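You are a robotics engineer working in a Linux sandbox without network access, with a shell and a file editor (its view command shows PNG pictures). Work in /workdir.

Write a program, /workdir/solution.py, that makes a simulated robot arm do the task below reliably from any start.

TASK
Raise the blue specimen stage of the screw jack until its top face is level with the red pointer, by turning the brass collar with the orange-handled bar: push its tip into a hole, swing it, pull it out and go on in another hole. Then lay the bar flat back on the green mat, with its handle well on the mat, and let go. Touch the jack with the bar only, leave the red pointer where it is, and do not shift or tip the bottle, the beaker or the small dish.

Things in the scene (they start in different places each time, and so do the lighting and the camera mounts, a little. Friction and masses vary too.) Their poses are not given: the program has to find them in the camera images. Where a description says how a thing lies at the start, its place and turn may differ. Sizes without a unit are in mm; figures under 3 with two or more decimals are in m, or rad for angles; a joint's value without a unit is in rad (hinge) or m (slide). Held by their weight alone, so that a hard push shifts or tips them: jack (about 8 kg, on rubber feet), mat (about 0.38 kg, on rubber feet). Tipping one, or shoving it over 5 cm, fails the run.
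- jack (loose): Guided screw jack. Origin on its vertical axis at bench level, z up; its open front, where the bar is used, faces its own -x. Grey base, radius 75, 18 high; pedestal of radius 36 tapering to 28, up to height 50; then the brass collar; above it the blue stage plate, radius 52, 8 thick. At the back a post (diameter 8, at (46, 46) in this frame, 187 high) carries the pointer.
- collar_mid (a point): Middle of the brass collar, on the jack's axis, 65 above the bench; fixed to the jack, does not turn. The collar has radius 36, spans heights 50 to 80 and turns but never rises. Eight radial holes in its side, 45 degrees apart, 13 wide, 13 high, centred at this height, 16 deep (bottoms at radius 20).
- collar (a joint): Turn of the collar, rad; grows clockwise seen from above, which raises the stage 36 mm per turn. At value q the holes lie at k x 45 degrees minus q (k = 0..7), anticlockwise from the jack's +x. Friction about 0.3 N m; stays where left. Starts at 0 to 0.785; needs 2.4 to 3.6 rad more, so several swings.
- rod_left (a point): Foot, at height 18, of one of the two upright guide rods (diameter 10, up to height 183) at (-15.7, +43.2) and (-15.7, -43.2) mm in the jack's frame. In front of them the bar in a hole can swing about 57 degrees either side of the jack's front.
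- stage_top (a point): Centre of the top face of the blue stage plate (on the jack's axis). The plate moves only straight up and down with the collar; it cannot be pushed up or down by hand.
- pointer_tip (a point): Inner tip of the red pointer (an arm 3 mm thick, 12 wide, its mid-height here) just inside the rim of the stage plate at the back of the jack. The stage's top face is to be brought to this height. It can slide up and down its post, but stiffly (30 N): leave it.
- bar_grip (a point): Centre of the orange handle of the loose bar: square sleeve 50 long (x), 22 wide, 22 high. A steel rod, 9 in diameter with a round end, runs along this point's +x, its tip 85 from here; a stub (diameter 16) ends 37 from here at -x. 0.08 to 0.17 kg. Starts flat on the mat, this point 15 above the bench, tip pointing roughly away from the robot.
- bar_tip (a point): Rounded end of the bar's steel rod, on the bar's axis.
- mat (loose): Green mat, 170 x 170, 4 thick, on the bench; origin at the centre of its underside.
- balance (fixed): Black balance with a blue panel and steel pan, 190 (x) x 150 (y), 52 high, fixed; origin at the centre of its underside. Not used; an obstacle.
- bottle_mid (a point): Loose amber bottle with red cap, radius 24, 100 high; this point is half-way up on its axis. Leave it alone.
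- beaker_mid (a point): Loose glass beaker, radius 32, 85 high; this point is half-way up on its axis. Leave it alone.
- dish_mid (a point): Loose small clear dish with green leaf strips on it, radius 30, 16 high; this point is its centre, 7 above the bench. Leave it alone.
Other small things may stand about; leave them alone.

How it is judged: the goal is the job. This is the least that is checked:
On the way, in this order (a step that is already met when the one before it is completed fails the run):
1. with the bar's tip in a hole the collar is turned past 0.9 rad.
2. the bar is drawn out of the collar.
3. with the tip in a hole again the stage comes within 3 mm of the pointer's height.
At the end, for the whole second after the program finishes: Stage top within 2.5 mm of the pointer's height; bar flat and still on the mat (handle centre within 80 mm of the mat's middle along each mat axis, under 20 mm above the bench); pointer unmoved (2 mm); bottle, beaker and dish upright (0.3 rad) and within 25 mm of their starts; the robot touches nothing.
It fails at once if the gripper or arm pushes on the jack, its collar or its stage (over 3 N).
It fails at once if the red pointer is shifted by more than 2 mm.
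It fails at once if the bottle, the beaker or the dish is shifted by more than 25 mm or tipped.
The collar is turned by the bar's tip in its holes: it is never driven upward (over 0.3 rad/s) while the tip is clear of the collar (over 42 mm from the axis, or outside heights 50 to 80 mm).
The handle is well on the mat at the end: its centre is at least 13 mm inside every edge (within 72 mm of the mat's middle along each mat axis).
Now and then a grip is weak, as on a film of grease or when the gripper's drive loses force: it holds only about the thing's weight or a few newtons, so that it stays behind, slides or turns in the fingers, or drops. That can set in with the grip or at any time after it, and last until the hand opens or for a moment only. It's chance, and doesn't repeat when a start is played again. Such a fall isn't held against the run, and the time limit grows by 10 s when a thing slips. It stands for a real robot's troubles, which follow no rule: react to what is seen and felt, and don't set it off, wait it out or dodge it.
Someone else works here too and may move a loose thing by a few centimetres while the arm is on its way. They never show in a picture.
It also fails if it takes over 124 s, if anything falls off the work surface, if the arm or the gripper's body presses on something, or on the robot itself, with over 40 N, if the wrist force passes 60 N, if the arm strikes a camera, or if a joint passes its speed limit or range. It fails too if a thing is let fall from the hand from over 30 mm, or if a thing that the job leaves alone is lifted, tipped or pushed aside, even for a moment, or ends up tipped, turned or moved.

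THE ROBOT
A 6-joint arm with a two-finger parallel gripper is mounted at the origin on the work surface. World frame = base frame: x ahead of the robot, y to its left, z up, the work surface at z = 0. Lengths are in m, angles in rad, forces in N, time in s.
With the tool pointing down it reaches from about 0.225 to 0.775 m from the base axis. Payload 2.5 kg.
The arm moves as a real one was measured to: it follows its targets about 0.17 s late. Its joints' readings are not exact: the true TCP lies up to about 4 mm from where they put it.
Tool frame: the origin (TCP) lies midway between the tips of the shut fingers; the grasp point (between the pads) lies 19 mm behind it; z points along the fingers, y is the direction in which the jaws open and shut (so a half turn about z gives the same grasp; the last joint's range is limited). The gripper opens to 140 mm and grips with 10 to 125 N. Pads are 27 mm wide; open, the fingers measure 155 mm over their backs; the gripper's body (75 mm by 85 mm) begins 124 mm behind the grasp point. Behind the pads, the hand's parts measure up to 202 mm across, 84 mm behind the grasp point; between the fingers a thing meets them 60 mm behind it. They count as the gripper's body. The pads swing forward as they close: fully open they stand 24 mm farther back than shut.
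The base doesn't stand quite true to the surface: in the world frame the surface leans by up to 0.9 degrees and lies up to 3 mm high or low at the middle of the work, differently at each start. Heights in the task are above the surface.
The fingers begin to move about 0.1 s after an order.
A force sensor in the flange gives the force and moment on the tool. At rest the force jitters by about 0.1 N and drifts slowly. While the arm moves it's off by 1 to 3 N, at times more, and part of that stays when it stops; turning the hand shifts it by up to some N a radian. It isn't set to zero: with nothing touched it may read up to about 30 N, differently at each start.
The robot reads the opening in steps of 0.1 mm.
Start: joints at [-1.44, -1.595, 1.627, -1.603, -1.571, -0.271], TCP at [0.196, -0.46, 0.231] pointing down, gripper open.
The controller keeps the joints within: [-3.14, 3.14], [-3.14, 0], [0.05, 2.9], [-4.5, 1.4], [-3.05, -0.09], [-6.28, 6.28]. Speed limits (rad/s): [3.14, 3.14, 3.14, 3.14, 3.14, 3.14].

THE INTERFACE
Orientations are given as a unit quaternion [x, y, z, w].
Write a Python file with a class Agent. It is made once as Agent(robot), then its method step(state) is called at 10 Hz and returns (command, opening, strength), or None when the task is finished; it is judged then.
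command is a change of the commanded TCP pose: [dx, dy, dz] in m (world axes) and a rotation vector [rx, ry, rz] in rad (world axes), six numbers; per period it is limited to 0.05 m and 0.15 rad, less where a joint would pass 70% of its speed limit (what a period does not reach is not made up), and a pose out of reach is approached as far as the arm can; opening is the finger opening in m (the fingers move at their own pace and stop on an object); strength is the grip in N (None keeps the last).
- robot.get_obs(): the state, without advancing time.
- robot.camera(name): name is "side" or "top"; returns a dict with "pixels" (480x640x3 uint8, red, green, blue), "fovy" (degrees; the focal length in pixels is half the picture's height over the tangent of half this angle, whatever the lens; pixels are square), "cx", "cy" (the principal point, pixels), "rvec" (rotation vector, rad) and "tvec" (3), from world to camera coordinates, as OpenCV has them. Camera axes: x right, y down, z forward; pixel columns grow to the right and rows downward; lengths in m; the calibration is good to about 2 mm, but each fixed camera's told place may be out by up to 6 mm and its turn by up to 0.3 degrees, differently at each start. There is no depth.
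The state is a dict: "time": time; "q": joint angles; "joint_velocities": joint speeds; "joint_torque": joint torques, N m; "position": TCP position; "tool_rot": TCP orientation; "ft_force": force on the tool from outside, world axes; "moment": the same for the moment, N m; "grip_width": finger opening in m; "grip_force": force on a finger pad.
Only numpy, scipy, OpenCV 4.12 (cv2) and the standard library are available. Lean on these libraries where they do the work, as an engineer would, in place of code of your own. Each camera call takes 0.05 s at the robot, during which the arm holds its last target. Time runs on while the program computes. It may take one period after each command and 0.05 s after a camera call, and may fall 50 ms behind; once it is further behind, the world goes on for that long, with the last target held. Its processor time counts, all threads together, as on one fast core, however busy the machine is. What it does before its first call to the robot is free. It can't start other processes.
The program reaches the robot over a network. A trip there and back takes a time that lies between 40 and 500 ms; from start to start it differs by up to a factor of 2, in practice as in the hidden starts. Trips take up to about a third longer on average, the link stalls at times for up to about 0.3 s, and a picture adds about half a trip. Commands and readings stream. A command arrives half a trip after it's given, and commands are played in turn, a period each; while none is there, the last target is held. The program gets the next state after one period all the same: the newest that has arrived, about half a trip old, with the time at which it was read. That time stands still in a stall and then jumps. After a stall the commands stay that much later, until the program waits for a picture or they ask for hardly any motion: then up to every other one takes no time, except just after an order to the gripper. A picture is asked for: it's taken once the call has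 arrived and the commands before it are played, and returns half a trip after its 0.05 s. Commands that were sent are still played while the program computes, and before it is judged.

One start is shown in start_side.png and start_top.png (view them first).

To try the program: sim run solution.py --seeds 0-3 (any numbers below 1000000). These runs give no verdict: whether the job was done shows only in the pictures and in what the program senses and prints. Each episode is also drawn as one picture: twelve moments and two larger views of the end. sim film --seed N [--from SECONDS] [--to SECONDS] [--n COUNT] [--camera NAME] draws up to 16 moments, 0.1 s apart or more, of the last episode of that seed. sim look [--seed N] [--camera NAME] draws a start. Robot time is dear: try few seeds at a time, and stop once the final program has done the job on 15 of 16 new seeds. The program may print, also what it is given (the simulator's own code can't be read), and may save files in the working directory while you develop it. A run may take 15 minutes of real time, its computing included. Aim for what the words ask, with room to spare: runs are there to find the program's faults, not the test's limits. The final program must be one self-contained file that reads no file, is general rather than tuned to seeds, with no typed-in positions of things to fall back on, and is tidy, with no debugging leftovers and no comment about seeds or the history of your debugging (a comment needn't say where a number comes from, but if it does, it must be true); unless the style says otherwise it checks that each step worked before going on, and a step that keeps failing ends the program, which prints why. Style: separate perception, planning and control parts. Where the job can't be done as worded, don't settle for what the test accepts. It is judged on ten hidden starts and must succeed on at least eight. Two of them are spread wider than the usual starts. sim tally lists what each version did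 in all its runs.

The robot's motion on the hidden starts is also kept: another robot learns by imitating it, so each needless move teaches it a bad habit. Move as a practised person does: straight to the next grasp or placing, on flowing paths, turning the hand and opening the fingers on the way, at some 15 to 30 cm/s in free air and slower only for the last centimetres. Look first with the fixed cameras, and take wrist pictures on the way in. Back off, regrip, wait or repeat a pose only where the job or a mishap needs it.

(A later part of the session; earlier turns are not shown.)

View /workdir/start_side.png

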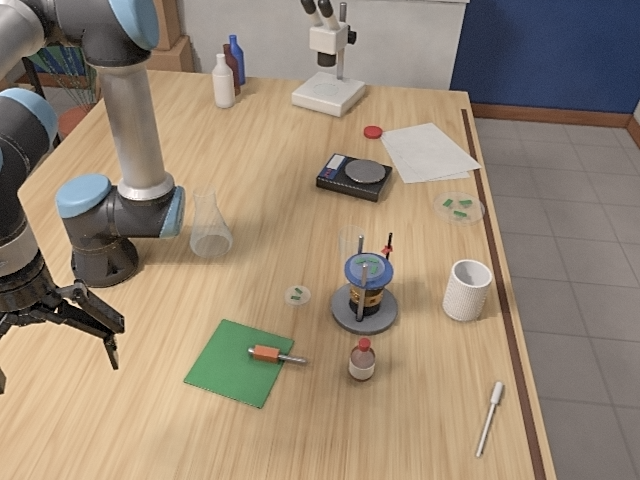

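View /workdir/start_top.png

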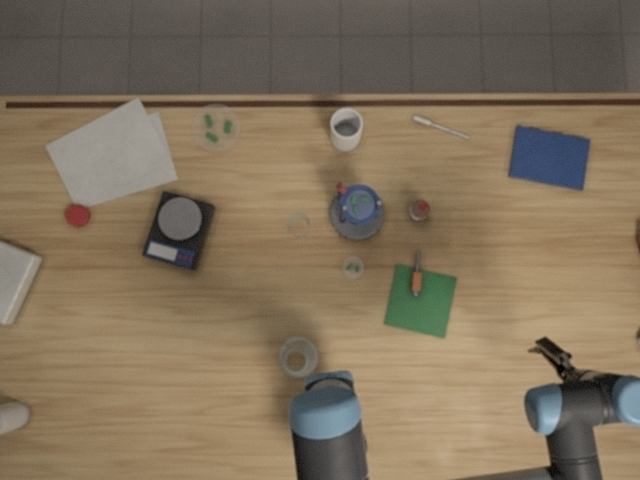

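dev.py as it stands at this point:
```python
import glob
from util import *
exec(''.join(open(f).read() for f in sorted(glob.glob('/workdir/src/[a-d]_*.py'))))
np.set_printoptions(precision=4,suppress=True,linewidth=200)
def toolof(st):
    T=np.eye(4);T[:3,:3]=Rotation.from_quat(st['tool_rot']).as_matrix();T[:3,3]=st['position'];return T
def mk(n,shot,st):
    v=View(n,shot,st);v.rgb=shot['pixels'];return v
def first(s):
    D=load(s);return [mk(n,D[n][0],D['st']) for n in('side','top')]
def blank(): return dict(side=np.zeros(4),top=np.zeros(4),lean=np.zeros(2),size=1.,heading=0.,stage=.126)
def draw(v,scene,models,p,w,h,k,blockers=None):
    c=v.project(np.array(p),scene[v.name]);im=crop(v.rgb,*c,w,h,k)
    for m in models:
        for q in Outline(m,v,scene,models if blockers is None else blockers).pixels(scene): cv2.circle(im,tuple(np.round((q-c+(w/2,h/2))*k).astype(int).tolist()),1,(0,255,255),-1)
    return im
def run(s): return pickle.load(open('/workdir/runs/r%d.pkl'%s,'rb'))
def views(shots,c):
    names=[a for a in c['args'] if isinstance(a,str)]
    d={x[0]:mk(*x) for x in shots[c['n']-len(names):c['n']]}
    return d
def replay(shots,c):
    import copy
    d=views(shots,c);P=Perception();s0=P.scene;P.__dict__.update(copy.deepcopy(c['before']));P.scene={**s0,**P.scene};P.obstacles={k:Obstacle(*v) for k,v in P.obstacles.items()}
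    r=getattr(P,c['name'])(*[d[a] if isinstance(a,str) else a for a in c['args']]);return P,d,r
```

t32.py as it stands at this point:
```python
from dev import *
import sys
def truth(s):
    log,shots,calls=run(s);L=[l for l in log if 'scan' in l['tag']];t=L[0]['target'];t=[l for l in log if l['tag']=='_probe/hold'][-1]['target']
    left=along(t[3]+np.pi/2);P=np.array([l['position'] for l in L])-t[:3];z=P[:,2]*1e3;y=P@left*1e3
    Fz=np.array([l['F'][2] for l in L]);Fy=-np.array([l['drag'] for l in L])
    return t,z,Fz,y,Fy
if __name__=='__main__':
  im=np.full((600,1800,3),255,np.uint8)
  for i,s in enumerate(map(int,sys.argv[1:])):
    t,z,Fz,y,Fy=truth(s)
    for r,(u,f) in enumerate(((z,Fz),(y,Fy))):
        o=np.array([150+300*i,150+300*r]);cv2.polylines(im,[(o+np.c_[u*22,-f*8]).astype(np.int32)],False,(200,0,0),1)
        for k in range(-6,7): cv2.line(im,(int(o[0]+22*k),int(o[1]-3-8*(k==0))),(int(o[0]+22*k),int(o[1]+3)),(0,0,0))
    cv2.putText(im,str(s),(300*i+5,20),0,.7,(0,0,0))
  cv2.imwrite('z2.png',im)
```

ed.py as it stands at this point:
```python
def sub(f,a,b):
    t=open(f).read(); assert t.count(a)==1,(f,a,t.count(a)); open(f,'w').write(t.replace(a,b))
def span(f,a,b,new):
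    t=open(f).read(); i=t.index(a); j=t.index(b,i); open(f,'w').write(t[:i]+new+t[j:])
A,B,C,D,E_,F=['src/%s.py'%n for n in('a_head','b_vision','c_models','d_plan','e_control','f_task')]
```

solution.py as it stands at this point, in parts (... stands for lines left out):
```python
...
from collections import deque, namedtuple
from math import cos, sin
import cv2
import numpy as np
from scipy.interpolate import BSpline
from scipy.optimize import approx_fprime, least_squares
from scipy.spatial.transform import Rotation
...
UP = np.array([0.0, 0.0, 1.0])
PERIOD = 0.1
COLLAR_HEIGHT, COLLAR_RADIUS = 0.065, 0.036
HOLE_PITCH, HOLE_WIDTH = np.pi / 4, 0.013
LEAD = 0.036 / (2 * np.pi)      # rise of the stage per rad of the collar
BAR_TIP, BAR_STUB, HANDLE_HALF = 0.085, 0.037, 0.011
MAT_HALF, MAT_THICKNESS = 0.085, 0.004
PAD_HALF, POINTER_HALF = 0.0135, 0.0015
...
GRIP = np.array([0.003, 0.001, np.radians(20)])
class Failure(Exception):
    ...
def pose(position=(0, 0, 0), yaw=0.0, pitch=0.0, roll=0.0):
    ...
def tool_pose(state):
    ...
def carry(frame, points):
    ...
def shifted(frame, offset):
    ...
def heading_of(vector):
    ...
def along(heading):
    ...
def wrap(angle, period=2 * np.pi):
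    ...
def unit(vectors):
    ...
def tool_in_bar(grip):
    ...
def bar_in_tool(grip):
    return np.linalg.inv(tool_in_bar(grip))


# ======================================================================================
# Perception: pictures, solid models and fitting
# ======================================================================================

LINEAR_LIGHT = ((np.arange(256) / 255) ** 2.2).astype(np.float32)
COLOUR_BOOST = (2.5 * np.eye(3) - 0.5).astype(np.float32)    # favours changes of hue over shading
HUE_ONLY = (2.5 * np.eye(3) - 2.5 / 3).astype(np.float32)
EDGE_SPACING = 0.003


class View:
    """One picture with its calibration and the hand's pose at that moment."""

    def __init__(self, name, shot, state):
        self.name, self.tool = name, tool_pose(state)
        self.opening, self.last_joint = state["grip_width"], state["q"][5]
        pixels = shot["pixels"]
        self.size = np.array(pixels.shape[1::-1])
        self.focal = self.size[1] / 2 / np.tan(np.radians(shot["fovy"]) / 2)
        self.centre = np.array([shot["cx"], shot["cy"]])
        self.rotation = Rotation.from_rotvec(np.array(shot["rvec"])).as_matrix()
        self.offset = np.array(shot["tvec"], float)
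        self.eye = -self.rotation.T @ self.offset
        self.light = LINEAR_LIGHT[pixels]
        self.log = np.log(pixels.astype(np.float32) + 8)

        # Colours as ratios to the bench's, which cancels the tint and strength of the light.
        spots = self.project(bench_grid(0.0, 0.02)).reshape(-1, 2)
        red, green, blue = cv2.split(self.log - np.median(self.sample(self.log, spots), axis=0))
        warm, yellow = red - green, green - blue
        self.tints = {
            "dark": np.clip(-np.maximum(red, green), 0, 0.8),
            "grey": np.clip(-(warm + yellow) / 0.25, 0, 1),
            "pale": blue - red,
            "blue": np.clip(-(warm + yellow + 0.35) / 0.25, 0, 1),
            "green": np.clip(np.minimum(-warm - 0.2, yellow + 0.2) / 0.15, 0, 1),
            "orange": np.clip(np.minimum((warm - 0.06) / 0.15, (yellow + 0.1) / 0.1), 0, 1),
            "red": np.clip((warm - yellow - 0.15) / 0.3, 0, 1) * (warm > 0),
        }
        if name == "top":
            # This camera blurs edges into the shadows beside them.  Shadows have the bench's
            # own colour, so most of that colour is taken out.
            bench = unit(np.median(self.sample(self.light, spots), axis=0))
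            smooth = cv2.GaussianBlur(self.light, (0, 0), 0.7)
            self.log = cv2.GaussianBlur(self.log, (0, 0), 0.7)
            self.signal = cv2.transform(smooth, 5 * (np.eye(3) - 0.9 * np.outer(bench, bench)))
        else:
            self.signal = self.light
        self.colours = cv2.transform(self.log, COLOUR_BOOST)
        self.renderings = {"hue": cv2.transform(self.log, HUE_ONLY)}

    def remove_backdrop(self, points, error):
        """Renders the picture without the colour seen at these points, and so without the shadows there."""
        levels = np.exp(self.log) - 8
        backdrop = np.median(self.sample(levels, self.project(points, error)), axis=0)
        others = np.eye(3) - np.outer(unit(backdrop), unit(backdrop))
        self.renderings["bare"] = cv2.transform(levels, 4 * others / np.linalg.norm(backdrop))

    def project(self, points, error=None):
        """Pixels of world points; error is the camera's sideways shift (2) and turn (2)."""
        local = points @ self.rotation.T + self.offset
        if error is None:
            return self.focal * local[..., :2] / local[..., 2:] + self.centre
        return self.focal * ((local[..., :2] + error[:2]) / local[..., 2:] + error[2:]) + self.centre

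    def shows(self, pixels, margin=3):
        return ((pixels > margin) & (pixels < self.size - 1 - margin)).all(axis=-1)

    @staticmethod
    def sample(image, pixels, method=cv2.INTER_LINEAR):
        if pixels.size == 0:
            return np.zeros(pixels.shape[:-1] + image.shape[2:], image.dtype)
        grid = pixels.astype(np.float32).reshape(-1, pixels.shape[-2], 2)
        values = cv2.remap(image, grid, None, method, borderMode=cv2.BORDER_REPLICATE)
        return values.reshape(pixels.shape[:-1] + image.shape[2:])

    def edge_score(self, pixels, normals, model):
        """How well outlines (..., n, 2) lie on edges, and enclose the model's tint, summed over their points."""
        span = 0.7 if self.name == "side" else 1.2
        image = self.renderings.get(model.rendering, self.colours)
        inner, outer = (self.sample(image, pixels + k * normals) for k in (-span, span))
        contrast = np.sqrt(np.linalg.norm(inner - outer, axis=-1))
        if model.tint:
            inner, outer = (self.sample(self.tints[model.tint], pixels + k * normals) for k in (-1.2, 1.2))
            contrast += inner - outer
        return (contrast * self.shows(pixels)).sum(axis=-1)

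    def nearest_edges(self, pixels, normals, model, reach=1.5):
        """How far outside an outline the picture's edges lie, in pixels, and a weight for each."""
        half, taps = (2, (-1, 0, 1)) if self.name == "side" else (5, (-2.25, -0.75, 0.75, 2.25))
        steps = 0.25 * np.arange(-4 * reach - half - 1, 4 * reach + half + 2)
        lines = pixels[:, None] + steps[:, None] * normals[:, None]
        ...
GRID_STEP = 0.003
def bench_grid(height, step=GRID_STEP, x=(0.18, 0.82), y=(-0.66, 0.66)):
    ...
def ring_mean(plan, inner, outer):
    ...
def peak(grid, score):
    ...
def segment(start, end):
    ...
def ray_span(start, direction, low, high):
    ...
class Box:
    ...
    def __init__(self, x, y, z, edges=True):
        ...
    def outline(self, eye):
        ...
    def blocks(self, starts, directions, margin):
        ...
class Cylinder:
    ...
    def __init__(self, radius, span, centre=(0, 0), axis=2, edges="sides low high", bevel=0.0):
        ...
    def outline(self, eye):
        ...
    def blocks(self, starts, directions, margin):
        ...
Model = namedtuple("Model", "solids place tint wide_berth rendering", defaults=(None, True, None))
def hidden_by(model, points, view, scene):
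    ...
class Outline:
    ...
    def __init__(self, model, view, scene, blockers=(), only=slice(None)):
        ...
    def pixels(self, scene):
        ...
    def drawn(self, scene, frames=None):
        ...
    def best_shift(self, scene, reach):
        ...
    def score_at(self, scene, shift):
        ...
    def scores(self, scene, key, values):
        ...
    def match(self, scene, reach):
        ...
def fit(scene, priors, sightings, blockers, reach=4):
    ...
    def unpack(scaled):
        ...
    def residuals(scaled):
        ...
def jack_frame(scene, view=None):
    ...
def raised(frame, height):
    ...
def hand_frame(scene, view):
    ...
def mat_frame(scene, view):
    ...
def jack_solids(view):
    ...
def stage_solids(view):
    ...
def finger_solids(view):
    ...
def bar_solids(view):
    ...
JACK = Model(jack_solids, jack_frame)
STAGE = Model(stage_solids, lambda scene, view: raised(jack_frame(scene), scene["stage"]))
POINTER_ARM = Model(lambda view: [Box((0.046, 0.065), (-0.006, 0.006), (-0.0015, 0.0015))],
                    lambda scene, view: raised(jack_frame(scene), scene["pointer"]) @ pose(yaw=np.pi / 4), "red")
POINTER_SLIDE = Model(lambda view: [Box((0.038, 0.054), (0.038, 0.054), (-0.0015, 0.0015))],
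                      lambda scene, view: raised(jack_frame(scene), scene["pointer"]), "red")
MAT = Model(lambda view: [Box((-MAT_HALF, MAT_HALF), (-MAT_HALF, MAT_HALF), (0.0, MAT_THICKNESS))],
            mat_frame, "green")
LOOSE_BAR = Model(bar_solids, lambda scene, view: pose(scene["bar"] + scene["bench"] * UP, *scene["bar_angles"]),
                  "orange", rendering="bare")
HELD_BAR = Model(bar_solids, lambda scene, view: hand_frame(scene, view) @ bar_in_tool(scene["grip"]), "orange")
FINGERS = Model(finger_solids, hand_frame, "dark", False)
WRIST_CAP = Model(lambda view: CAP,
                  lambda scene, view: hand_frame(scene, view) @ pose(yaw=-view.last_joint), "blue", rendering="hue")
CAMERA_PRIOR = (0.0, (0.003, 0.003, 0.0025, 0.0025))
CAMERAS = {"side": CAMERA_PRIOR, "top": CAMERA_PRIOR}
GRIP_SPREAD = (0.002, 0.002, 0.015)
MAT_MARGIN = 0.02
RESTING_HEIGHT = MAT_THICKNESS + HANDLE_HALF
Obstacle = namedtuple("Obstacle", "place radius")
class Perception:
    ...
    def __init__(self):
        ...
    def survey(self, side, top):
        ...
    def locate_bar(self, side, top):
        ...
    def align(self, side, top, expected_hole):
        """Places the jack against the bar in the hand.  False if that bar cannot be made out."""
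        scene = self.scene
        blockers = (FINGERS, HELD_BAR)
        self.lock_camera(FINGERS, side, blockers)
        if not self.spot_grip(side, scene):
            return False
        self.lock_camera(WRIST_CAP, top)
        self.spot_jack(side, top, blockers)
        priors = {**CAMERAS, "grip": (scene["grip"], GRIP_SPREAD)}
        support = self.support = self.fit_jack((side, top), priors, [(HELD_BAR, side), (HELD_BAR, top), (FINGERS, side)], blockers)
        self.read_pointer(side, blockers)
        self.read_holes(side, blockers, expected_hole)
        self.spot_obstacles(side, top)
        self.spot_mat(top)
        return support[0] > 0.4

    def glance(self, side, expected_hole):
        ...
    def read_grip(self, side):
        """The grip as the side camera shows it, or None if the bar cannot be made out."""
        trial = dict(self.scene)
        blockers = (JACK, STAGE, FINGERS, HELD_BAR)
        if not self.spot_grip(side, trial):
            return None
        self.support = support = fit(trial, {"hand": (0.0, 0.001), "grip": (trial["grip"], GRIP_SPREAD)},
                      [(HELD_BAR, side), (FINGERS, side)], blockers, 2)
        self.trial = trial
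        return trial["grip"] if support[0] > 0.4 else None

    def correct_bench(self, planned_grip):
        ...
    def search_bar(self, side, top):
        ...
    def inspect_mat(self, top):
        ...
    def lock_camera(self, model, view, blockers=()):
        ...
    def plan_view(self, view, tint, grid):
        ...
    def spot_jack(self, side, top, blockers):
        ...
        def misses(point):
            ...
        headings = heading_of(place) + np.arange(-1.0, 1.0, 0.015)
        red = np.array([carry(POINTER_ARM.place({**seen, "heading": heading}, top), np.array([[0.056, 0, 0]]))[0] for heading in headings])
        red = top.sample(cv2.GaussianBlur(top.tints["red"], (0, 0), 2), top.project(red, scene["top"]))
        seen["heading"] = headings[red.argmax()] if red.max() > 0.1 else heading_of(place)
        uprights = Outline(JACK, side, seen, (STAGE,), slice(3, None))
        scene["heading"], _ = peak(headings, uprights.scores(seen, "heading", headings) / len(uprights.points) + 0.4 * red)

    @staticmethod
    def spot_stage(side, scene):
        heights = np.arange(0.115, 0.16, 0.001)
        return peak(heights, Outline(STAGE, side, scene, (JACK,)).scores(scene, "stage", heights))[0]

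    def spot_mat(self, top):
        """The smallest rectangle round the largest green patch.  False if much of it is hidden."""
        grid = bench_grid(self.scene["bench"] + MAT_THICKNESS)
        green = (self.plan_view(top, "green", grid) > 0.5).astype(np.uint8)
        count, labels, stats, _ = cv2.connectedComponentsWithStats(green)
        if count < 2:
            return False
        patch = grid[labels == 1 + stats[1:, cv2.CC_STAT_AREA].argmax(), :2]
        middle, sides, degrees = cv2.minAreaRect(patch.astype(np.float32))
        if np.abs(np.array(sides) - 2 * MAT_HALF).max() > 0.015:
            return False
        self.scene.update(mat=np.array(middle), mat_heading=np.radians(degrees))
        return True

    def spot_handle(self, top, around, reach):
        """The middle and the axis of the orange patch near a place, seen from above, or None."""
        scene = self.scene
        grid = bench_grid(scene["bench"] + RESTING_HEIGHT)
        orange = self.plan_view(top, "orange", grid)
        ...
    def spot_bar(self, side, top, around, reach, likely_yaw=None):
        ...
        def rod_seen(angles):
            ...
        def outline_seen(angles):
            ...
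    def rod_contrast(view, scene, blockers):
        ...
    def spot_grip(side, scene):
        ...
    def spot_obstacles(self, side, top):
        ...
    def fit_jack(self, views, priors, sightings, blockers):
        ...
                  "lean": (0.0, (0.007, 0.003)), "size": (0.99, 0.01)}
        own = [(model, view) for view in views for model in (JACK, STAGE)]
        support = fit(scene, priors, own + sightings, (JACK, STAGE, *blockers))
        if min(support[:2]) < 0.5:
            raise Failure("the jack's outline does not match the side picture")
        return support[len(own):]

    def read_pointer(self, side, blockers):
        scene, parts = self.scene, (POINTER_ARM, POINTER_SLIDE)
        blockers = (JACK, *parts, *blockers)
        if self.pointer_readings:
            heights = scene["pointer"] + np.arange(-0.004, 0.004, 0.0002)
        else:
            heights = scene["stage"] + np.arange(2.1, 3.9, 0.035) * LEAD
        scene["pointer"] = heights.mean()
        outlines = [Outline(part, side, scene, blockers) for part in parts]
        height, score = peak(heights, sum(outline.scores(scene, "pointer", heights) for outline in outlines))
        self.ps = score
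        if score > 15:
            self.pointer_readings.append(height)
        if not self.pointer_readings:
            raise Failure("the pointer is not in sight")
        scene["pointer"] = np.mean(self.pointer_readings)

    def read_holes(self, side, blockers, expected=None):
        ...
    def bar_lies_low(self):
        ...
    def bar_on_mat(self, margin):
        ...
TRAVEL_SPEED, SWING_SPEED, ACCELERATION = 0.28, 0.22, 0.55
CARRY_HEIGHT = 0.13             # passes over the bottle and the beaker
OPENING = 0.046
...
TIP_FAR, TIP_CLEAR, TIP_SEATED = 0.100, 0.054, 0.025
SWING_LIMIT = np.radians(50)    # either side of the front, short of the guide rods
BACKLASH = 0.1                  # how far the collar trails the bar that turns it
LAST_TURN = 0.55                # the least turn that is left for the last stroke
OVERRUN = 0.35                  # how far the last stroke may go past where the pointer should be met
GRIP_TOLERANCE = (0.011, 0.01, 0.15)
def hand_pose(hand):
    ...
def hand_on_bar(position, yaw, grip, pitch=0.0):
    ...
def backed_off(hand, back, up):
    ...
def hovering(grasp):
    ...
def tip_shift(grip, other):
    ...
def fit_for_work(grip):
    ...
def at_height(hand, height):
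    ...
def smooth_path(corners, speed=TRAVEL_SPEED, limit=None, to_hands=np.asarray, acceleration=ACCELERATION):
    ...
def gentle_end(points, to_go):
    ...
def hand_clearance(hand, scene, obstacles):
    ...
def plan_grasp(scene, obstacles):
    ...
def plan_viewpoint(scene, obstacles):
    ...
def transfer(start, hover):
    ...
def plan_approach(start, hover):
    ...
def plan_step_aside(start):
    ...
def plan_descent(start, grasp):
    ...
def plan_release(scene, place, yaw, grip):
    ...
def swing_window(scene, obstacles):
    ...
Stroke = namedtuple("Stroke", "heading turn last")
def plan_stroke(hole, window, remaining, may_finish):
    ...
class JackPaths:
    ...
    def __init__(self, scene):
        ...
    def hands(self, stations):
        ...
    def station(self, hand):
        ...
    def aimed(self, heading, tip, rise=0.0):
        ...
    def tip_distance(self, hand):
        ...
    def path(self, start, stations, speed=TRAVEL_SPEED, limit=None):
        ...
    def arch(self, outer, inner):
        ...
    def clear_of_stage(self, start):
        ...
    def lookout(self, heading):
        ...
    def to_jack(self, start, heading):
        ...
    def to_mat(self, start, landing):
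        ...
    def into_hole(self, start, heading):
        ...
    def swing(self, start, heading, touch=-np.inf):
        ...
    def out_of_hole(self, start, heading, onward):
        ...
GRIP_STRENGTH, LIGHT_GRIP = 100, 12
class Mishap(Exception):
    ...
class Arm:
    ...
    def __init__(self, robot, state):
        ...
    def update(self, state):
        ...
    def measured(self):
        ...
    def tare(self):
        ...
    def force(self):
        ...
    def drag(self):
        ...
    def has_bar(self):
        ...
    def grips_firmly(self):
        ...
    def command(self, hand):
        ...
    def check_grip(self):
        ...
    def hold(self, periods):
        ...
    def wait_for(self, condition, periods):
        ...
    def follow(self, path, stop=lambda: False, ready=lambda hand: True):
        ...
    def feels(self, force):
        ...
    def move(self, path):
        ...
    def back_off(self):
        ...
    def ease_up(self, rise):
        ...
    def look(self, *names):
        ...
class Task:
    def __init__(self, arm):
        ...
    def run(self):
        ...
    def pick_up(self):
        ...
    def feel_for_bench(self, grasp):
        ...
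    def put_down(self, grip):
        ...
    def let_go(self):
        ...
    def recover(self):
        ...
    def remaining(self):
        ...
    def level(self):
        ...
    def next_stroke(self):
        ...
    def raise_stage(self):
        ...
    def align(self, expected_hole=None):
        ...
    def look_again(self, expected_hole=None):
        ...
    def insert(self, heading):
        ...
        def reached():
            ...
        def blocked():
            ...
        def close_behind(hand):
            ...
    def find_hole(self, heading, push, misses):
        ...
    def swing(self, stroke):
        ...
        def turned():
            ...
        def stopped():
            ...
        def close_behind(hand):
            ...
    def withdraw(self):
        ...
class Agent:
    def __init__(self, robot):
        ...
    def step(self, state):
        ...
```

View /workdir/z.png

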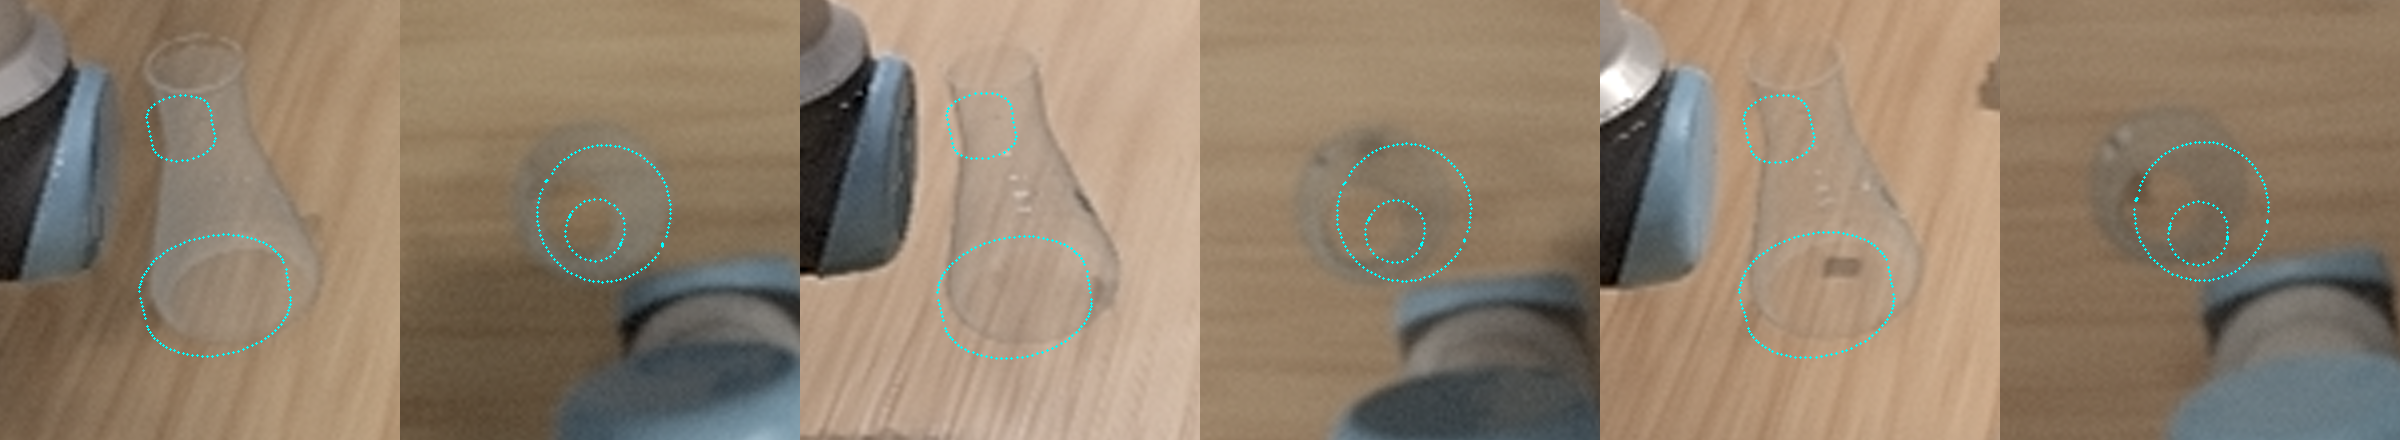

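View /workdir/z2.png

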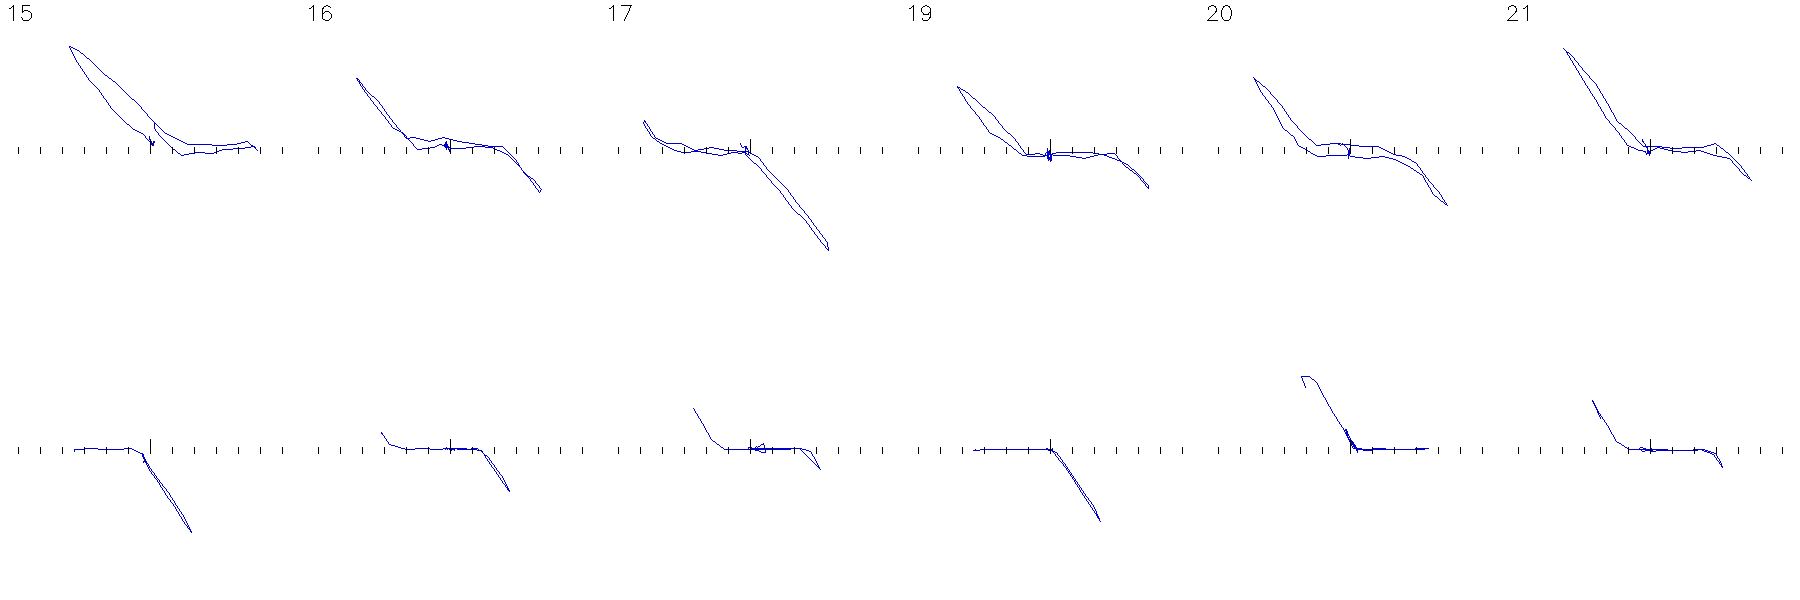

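```bash
cd /workdir && cat > t33.py <<'E'
from dev import *
import dev,copy
from t32 import truth
T={15:(2.8,-2.6),16:(.3,-.6),17:(-2.1,.5),19:(.9,-1.9),20:(.2,2.2),21:(1.4,.5)}
D=[]
for s,(dz,dy) in T.items():
    log,shots,calls=run(s);t=truth(s)[0].copy();t[:3]+=dz*1e-3*UP+dy*1e-3*along(t[3]+np.pi/2)
    c=[c for c in calls if c['name']=='align'][-1];D.append((s,t,shots,c))
for s,(dz,dy) in {10:(3.8,-1.5),12:(5.5,0),6:(0,0),7:(0,0),9:(0,2),11:(0,0),8:(0,2)}.items():
    log,shots,calls=run(s);c=[c for c in calls if c['name']=='align'][0]
    t=[l for l in log if 'insert' in l['tag'] and JackPaths(c['after']).tip_distance(l['target'])<.034][0]['target'].copy();t[:3]+=dz*1e-3*UP+dy*1e-3*along(t[3]+np.pi/2);D.append((s,t,shots,c))
def err(sc,t):
    tip=(hand_pose(t)@bar_in_tool(sc['grip'])@(BAR_TIP-.004,0,0,1))[:3]-sc['collar'];h=t[3]+wrap(sc['hole']-t[3],HOLE_PITCH)
    return tip[2]*1e3,tip@along(h+np.pi/2)*1e3
def ev(name,second=False):
    E=[]
    for s,t,shots,c in D[:6 if second else None]:
        P,d,r=replay(shots,c)
        if second:
            top,side=(mk(*x) for x in shots[c['n']:c['n']+2]);P.align(side,top,None)
        E.append(err(P.scene,t))
    E=np.array(E);print('%-10s z'%name,E[:,0].round(1),'%.1f+-%.1f'%(E[:,0].mean(),E[:,0].std()),'\n           y',E[:,1].round(1),'%.1f+-%.1f'%(E[:,1].mean(),E[:,1].std()))
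if __name__=='__main__':
    print([d[0] for d in D]);ev('base');ev('second',True)
    a=[]
    for s,t,shots,c in D[:8]:
        P,d,r=replay(shots,c);sc=P.scene;p=(HELD_BAR.place(sc,d['side'])@(.03,0,0,1))[:3]
        for n in('top','side'): a.append(draw(d[n],sc,(HELD_BAR,FINGERS,JACK,STAGE),p,*((48,56,8) if n=='top' else (88,56,8))))
    a=[np.hstack(a[i:i+2]) for i in range(0,16,2)];save('z.png',grid(a,2))
E
python3 t33.py
```

View /workdir/z.png

```text
[15, 16, 17, 19, 20, 21, 10, 12, 6, 7, 9, 11, 8]
base       z [ 2.8  4.8 -2.1  0.9  0.2  1.4  3.8  5.5 -0.   0.   0.  -0.   0. ] 1.3+-2.1 
           y [-2.6 -0.6  0.5 -1.9  2.2  0.5 -1.5 -0.   0.   0.   2.  -0.   2. ] 0.0+-1.4
second     z [  0.8   4.5 -22.2   0.3   1.8   1.1] -2.3+-9.0 
           y [-0.9  0.   0.9 -1.7 -1.5  0.3] -0.5+-0.9
```

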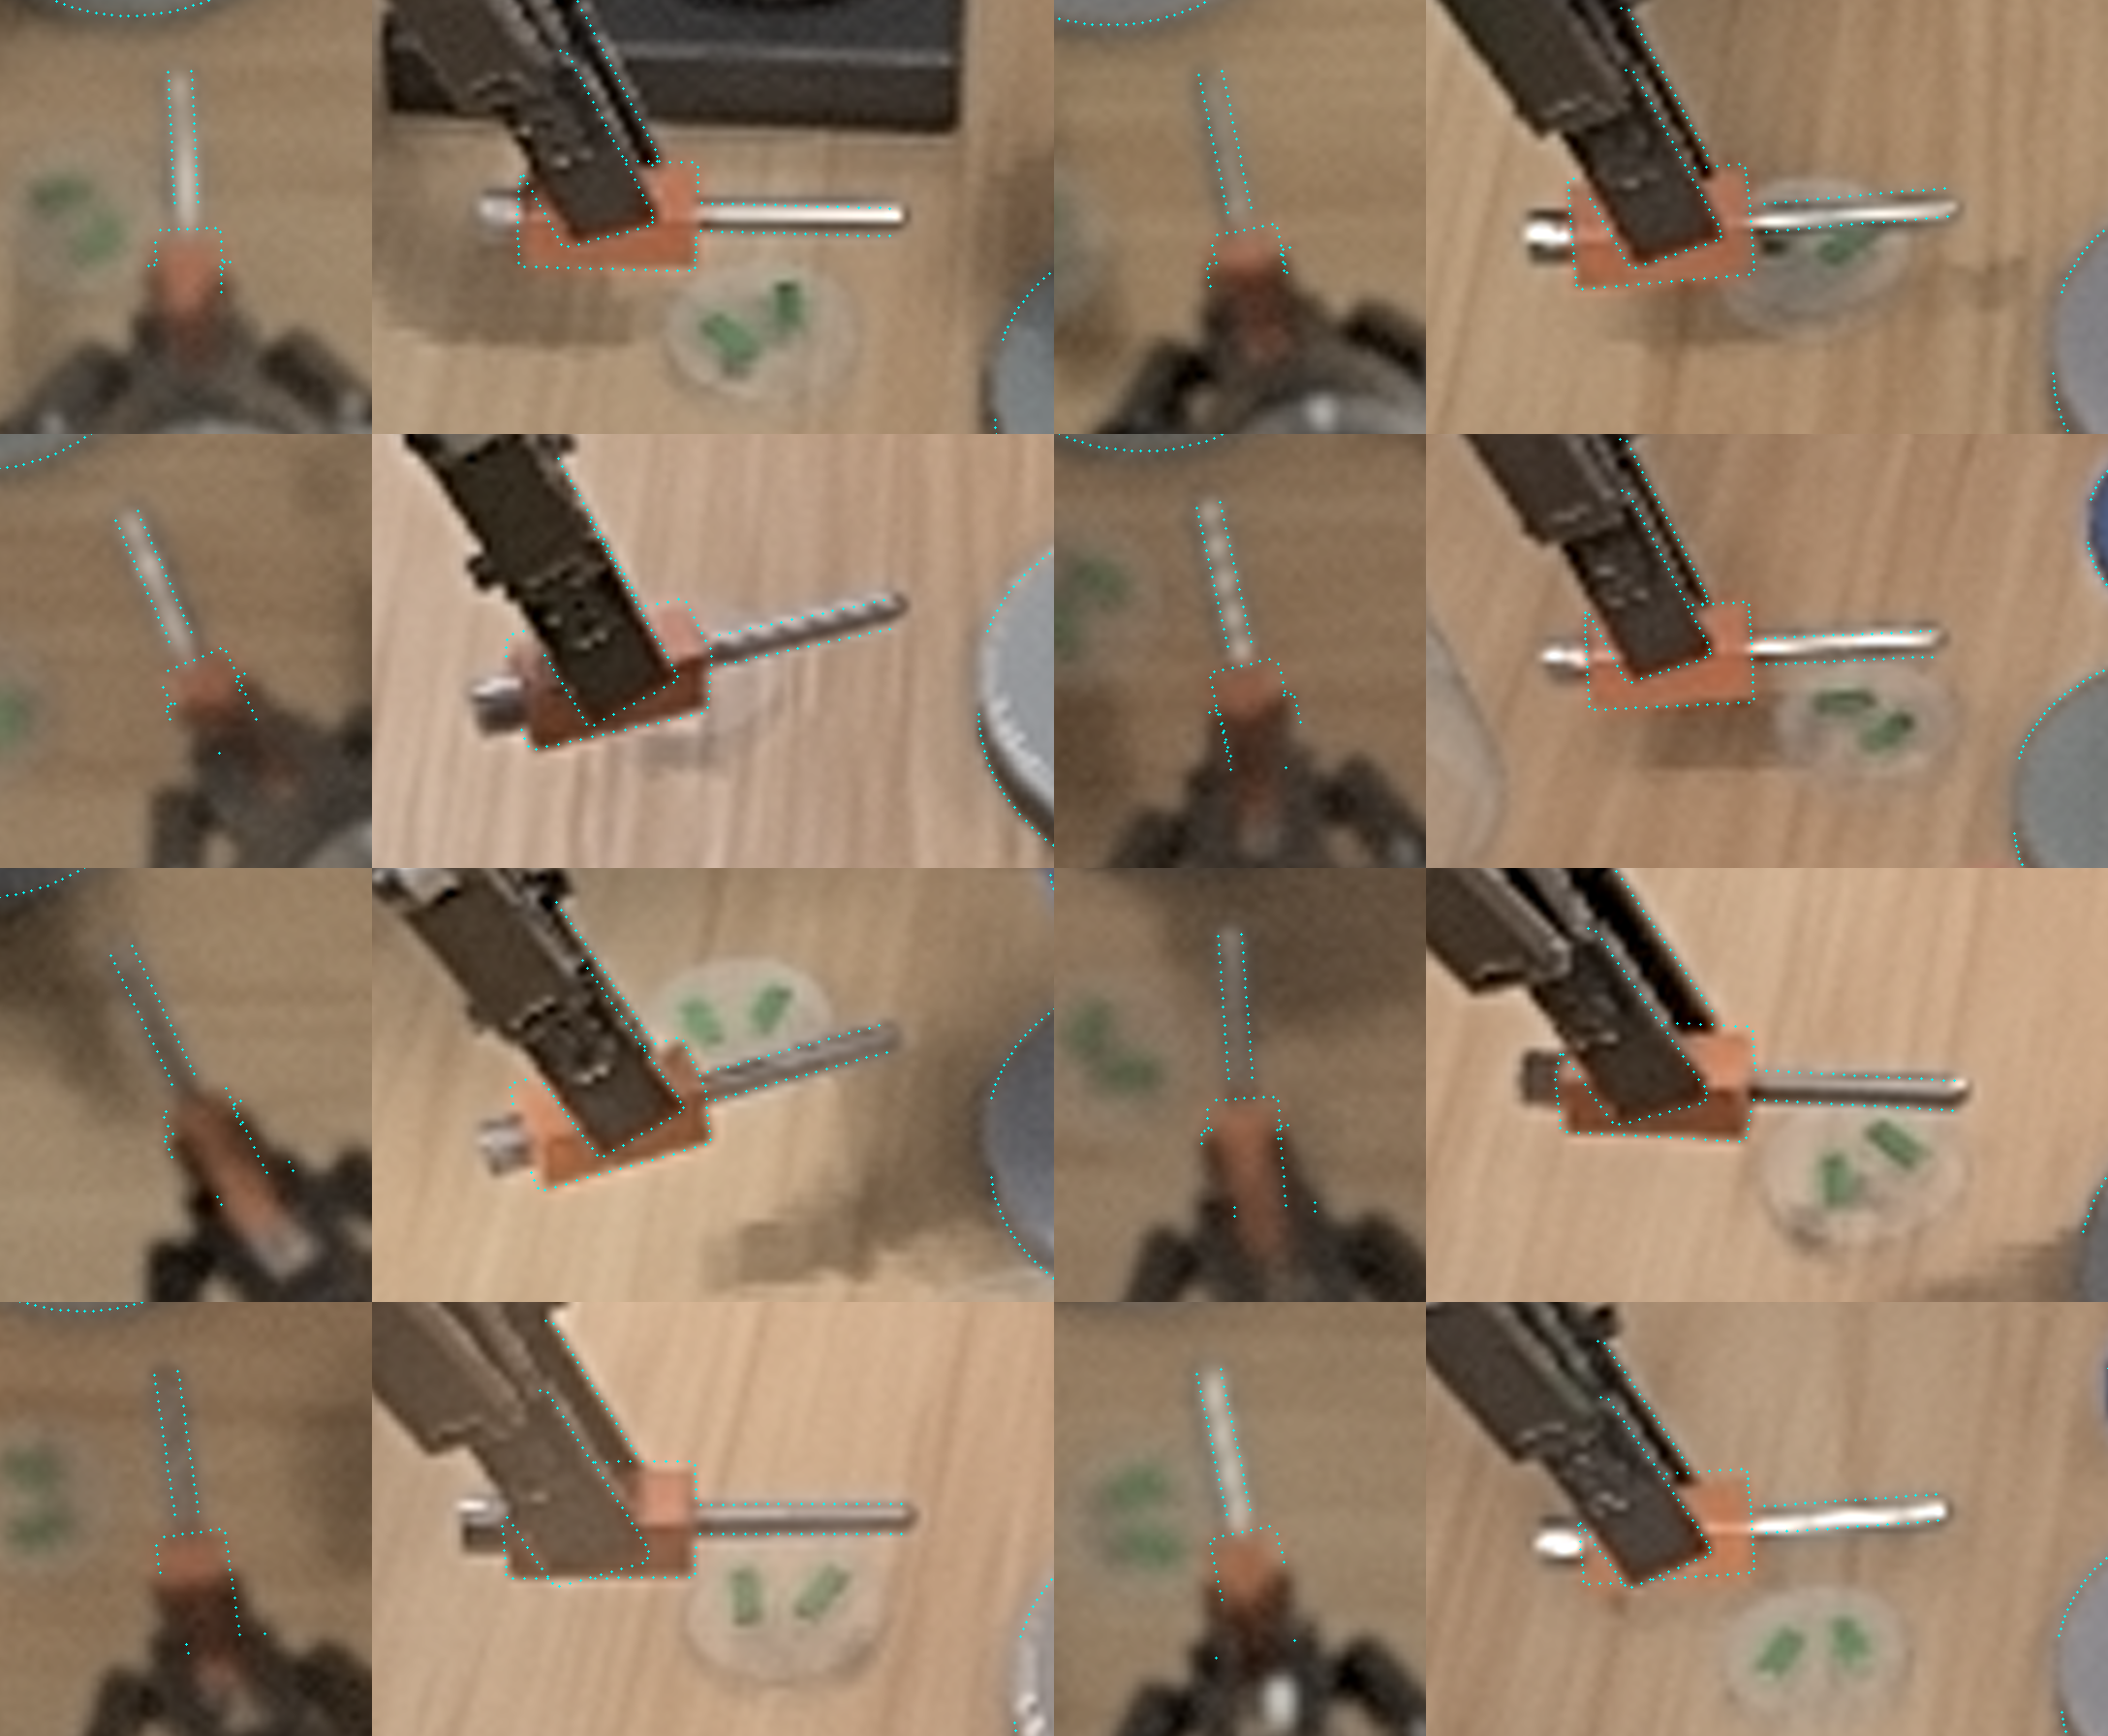

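```bash
cd /workdir && cat > t34.py <<'E'
from t33 import *
H0=dev.HELD_BAR;J0=dev.JACK;S0=dev.STAGE
init=View.__init__
def mkinit(fn):
    def f(s,*a):
        init(s,*a);fn(s)
    View.__init__=f
def solids(r):
    return lambda view:[Box((-0.025, 0.025), (-HANDLE_HALF, HANDLE_HALF), (-HANDLE_HALF, HANDLE_HALF)),Cylinder(r, (0.025, BAR_TIP - 0.003), axis=0, edges="sides"),Cylinder(0.008, (-BAR_STUB, -0.025), axis=0, edges=None)]
def go(name,fn,r=.004,jack=False):
    mkinit(fn);dev.HELD_BAR=H0._replace(rendering='x',solids=solids(r));dev.JACK=J0._replace(rendering='x') if jack else J0;ev(name)
def side_hue(k):
    def f(s):
        if s.name=='side': s.renderings['x']=s.renderings['hue']*k
    return f
ne=View.nearest_edges
def ne2(s,p,n,m,reach=1.5): return ne(s,p,n,m if m.rendering in s.renderings else m._replace(rendering=None),reach)
View.nearest_edges=ne2
go('base45',lambda s:0,.0045)
go('hue side',side_hue(1));go('hue side45',side_hue(1),.0045);go('hue side*2',side_hue(2),.0045)
go('hue both',lambda s:s.renderings.update(x=s.renderings['hue']*2),.0045)
def capped(s):
    if s.name=='side':
        b=np.median(s.log[200:400,200:450].reshape(-1,3),0);L=(s.log-b).mean(2,keepdims=True)
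        s.renderings['x']=(2*s.renderings['hue']+.6*np.minimum(L,0.05)).astype(np.float32)
go('capped',capped,.0045);go('capped4',capped,.004)
go('hue+jack',side_hue(2),.0045,True)
E
python3 t34.py
```

```text
base45     z [ 2.2  4.8  0.4  1.  -0.3  1.8  5.   6.   0.4  0.4 -0.3  0.6  0.8] 1.8+-2.0 
           y [-2.6 -0.4  0.7 -2.   2.5  0.6 -2.1  0.1  0.   0.3  2.  -0.1  2. ] 0.1+-1.5
hue side   z [ 9.8  2.3  5.1  5.8  3.6  7.7 11.   4.4  5.4  4.4  3.3  4.6  5.3] 5.6+-2.4 
           y [-3.  -0.4  0.9 -2.3  2.5  0.9 -2.5  0.   0.4  0.5  2.4  0.1  2.8] 0.2+-1.8
hue side45 z [2.2 6.1 5.7 0.  4.5 8.  0.9 4.7 6.2 5.1 4.8 5.6 5.1] 4.5+-2.1 
           y [-2.9 -0.4  0.9 -1.9  2.6  0.8  7.7  0.1  0.3  0.6  2.6  0.3  2.8] 1.0+-2.5
hue side*2 z [11.5  6.3  5.5  0.2  4.5  7.7  1.1  5.4  6.3  5.   4.8  5.8  5.1] 5.3+-2.6 
           y [-2.9 -0.4  0.9 -2.1  2.6  0.8 -1.3  0.1  0.3  0.7  2.6  0.3  2.8] 0.3+-1.7
hue both   z [11.   5.7  5.9 -0.1  6.3  8.1  1.4  4.4  6.5  4.8  6.   5.6  4.6] 5.4+-2.6 
           y [-2.4  0.3  0.6 -1.6  0.8  0.5 -1.6  1.1  0.1  0.9  1.6  0.6  2.8] 0.3+-1.4
capped     z [ 4.6  6.   1.   1.4 -0.   2.2  4.4  4.6  6.6 -1.  -0.1  6.3  1.5] 2.9+-2.5 
           y [-2.8 -0.4  0.6 -2.1  2.4  0.6 -1.6  0.1  0.4  0.7  2.   0.4  2.4] 0.2+-1.6
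capped4    z [ 3.2  5.6  0.9  1.1  0.1  7.8  2.6  4.   5.8 -2.2  4.1  5.7 -0.7] 2.9+-2.8 
           y [-2.7 -0.6  0.6 -1.9  2.2  1.  -1.4  0.1  0.4  0.8  2.5  0.2  2.1] 0.2+-1.5
hue+jack   z [ 6.3  4.8  0.2 -4.3 -0.2  1.2 -4.8  2.4 -0.4  0.2  0.7  1.6 -0.3] 0.6+-2.9 
           y [-3.4  0.1 -0.4 -1.8  2.9  1.3 -2.3  1.1  0.6  0.4  4.1 -0.3  4.6] 0.5+-2.3
```

```bash
cd /workdir && cat > t35.py <<'E'
from t33 import *
im=np.full((900,2000,3),255,np.uint8)
for i,(s,t,shots,c) in enumerate(D):
    P,d,r=replay(shots,c);sc=P.scene;v=d['side'];F=HELD_BAR.place(sc,v)
    px=v.project(carry(F,np.arange(.055,.078,.002)[:,None]*(1,0,0)),sc['side']);n=unit(px[-1]-px[0])[::-1]*(1,-1)
    k=v.focal/np.linalg.norm(v.eye-F[:3,3])*1e-3;u=np.arange(-12,12.1,.5)
    prof=v.sample(v.rgb.astype(np.float32),px+(u*k)[:,None,None]*n,cv2.INTER_CUBIC).mean(1)
    o=np.array([200+400*(i%5),290+300*(i//5)])
    for ch,col in enumerate(((0,0,255),(0,160,0),(255,0,0))): cv2.polylines(im,[(o+np.c_[u*15,-prof[:,ch]]).astype(np.int32)],False,col,1)
    for x in(-4.5,4.5): cv2.line(im,(int(o[0]+15*x),int(o[1])),(int(o[0]+15*x),int(o[1]-270)),(150,150,150))
    cv2.putText(im,'%d  z%.1f y%.1f  pitch %.3f'%(s,*err(sc,t),sc['grip'][2]),(int(o[0]-190),int(o[1])),0,.6,(0,0,0))
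cv2.imwrite('z.png',im);print(n)
E
python3 t35.py
```

View /workdir/z.png

```text
[-0.2632 -0.9647]
```

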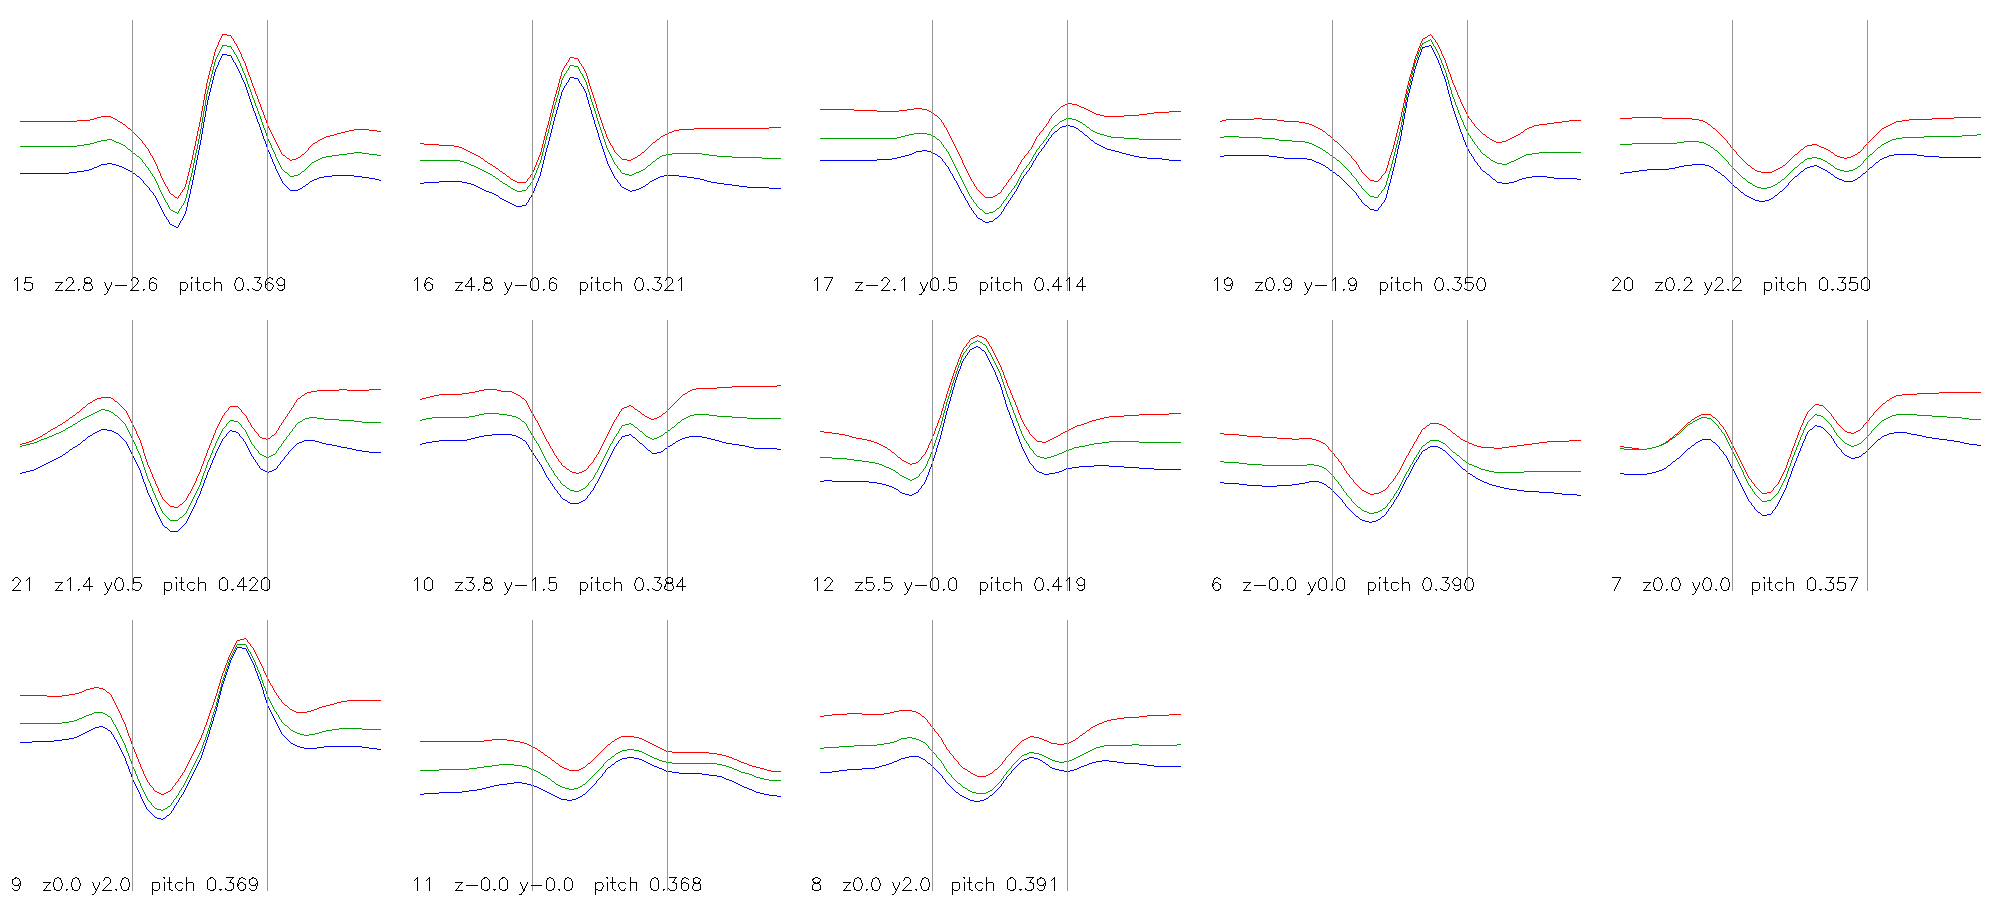

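```bash
cd /workdir && python3 - <<'E'
from ed import *
sub(C,'''    def read_pointer(self''','''    @staticmethod
    def refine_pitch(side, scene):
        """Lays the held rod's axis where its dark underside meets its lit top.

        Shine blurs the rod's outline, but this line stays sharp.
        """
        def brightness(pitch, aside):
            points = np.c_[np.arange(0.05, 0.08, 0.002), np.zeros((15, 2))]
            frame = HELD_BAR.place({**scene, "grip": scene["grip"] + (0, 0, pitch)}, side)
            upward = unit(np.cross(side.eye - frame[:3, 3], frame[:3, 0]))
            pixels = side.project(carry(frame, points) + aside * upward * np.sign(upward[2]), scene["side"])
            return side.sample(side.log, pixels, cv2.INTER_CUBIC).mean()

        pitches = np.arange(-0.1, 0.101, 0.004)
        scores = np.array([brightness(pitch, 0.002) - 1.5 * brightness(pitch, -0.002) + 0.5 * brightness(pitch, -0.006)
                           for pitch in pitches])
        scene["grip"] = scene["grip"] + (0, 0, peak(pitches, scores - 10 * pitches ** 2)[0])

    def read_pointer(self''')
sub(C,'''        self.read_pointer(side, blockers)
''','''        self.refine_pitch(side, scene)
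        self.read_pointer(side, blockers)
''')
sub(C,'''        self.trial = trial
''','''        self.refine_pitch(side, trial)
        self.trial = trial
''')
E
cat > t36.py <<'E'
from t33 import *
ev('new');ev('second',True)
for s in(5,6,7,8,9,10,11,13,14):
    log,shots,calls=run(s);out=[]
    for c in calls:
        if c['name'] in('align','glance'):
            P,d,r=replay(shots,c)
            g=P.scene['grip'] if c['name']=='align' else r[1]
            out.append(('A' if c['name']=='align' else '')+'%.1f/%.1f'%tuple((pose(pitch=0.35)@pose(roll=np.pi)@bar_in_tool(g)@(BAR_TIP,0,0,1))[[0,2]]*0+(tool_in_bar(np.array([0,0,.35]))@bar_in_tool(g)@(BAR_TIP,0,0,1))[[0,2]]*1e3))
    print(s,*out)
E
python3 t36.py
```

```text
new        z [ 3.1 -1.4  0.4  0.9 -1.   1.7  4.1 -0.7  0.3 -0.9 -0.3 -0.   0.7] 0.5+-1.6 
           y [-2.6 -0.6  0.5 -1.9  2.2  0.5 -1.5 -0.   0.  -0.   2.  -0.   2. ] 0.0+-1.4
second     z [  0.7  -1.2 -19.4   0.3   0.4   2. ] -2.9+-7.4 
           y [-0.9 -0.3  0.7 -1.7 -1.7  0.3] -0.6+-0.9
5 A89.4/4.0 89.1/2.1 87.4/2.5 89.9/4.1 90.4/4.1
6 A79.2/0.6 79.9/0.3 A79.7/1.4 82.1/-0.1
7 A82.4/3.7 84.5/0.6 A82.7/3.4 84.5/12.3 90.3/2.3
8 A85.6/-8.7 83.4/-17.7 86.6/-12.1 88.1/-10.2
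9 A81.8/4.3 82.7/3.1 79.2/4.0 82.0/3.8
10 A84.5/2.9 83.2/0.8 85.0/1.3 84.7/3.0
11 A81.0/1.5 79.6/-6.2 82.0/-3.3 80.2/-2.4
13 A85.6/2.0 A82.3/-2.5 82.8/-2.7 83.5/-1.0
14 A83.4/-10.0 A80.8/-7.4 80.7/-12.3 82.0/-7.0
```

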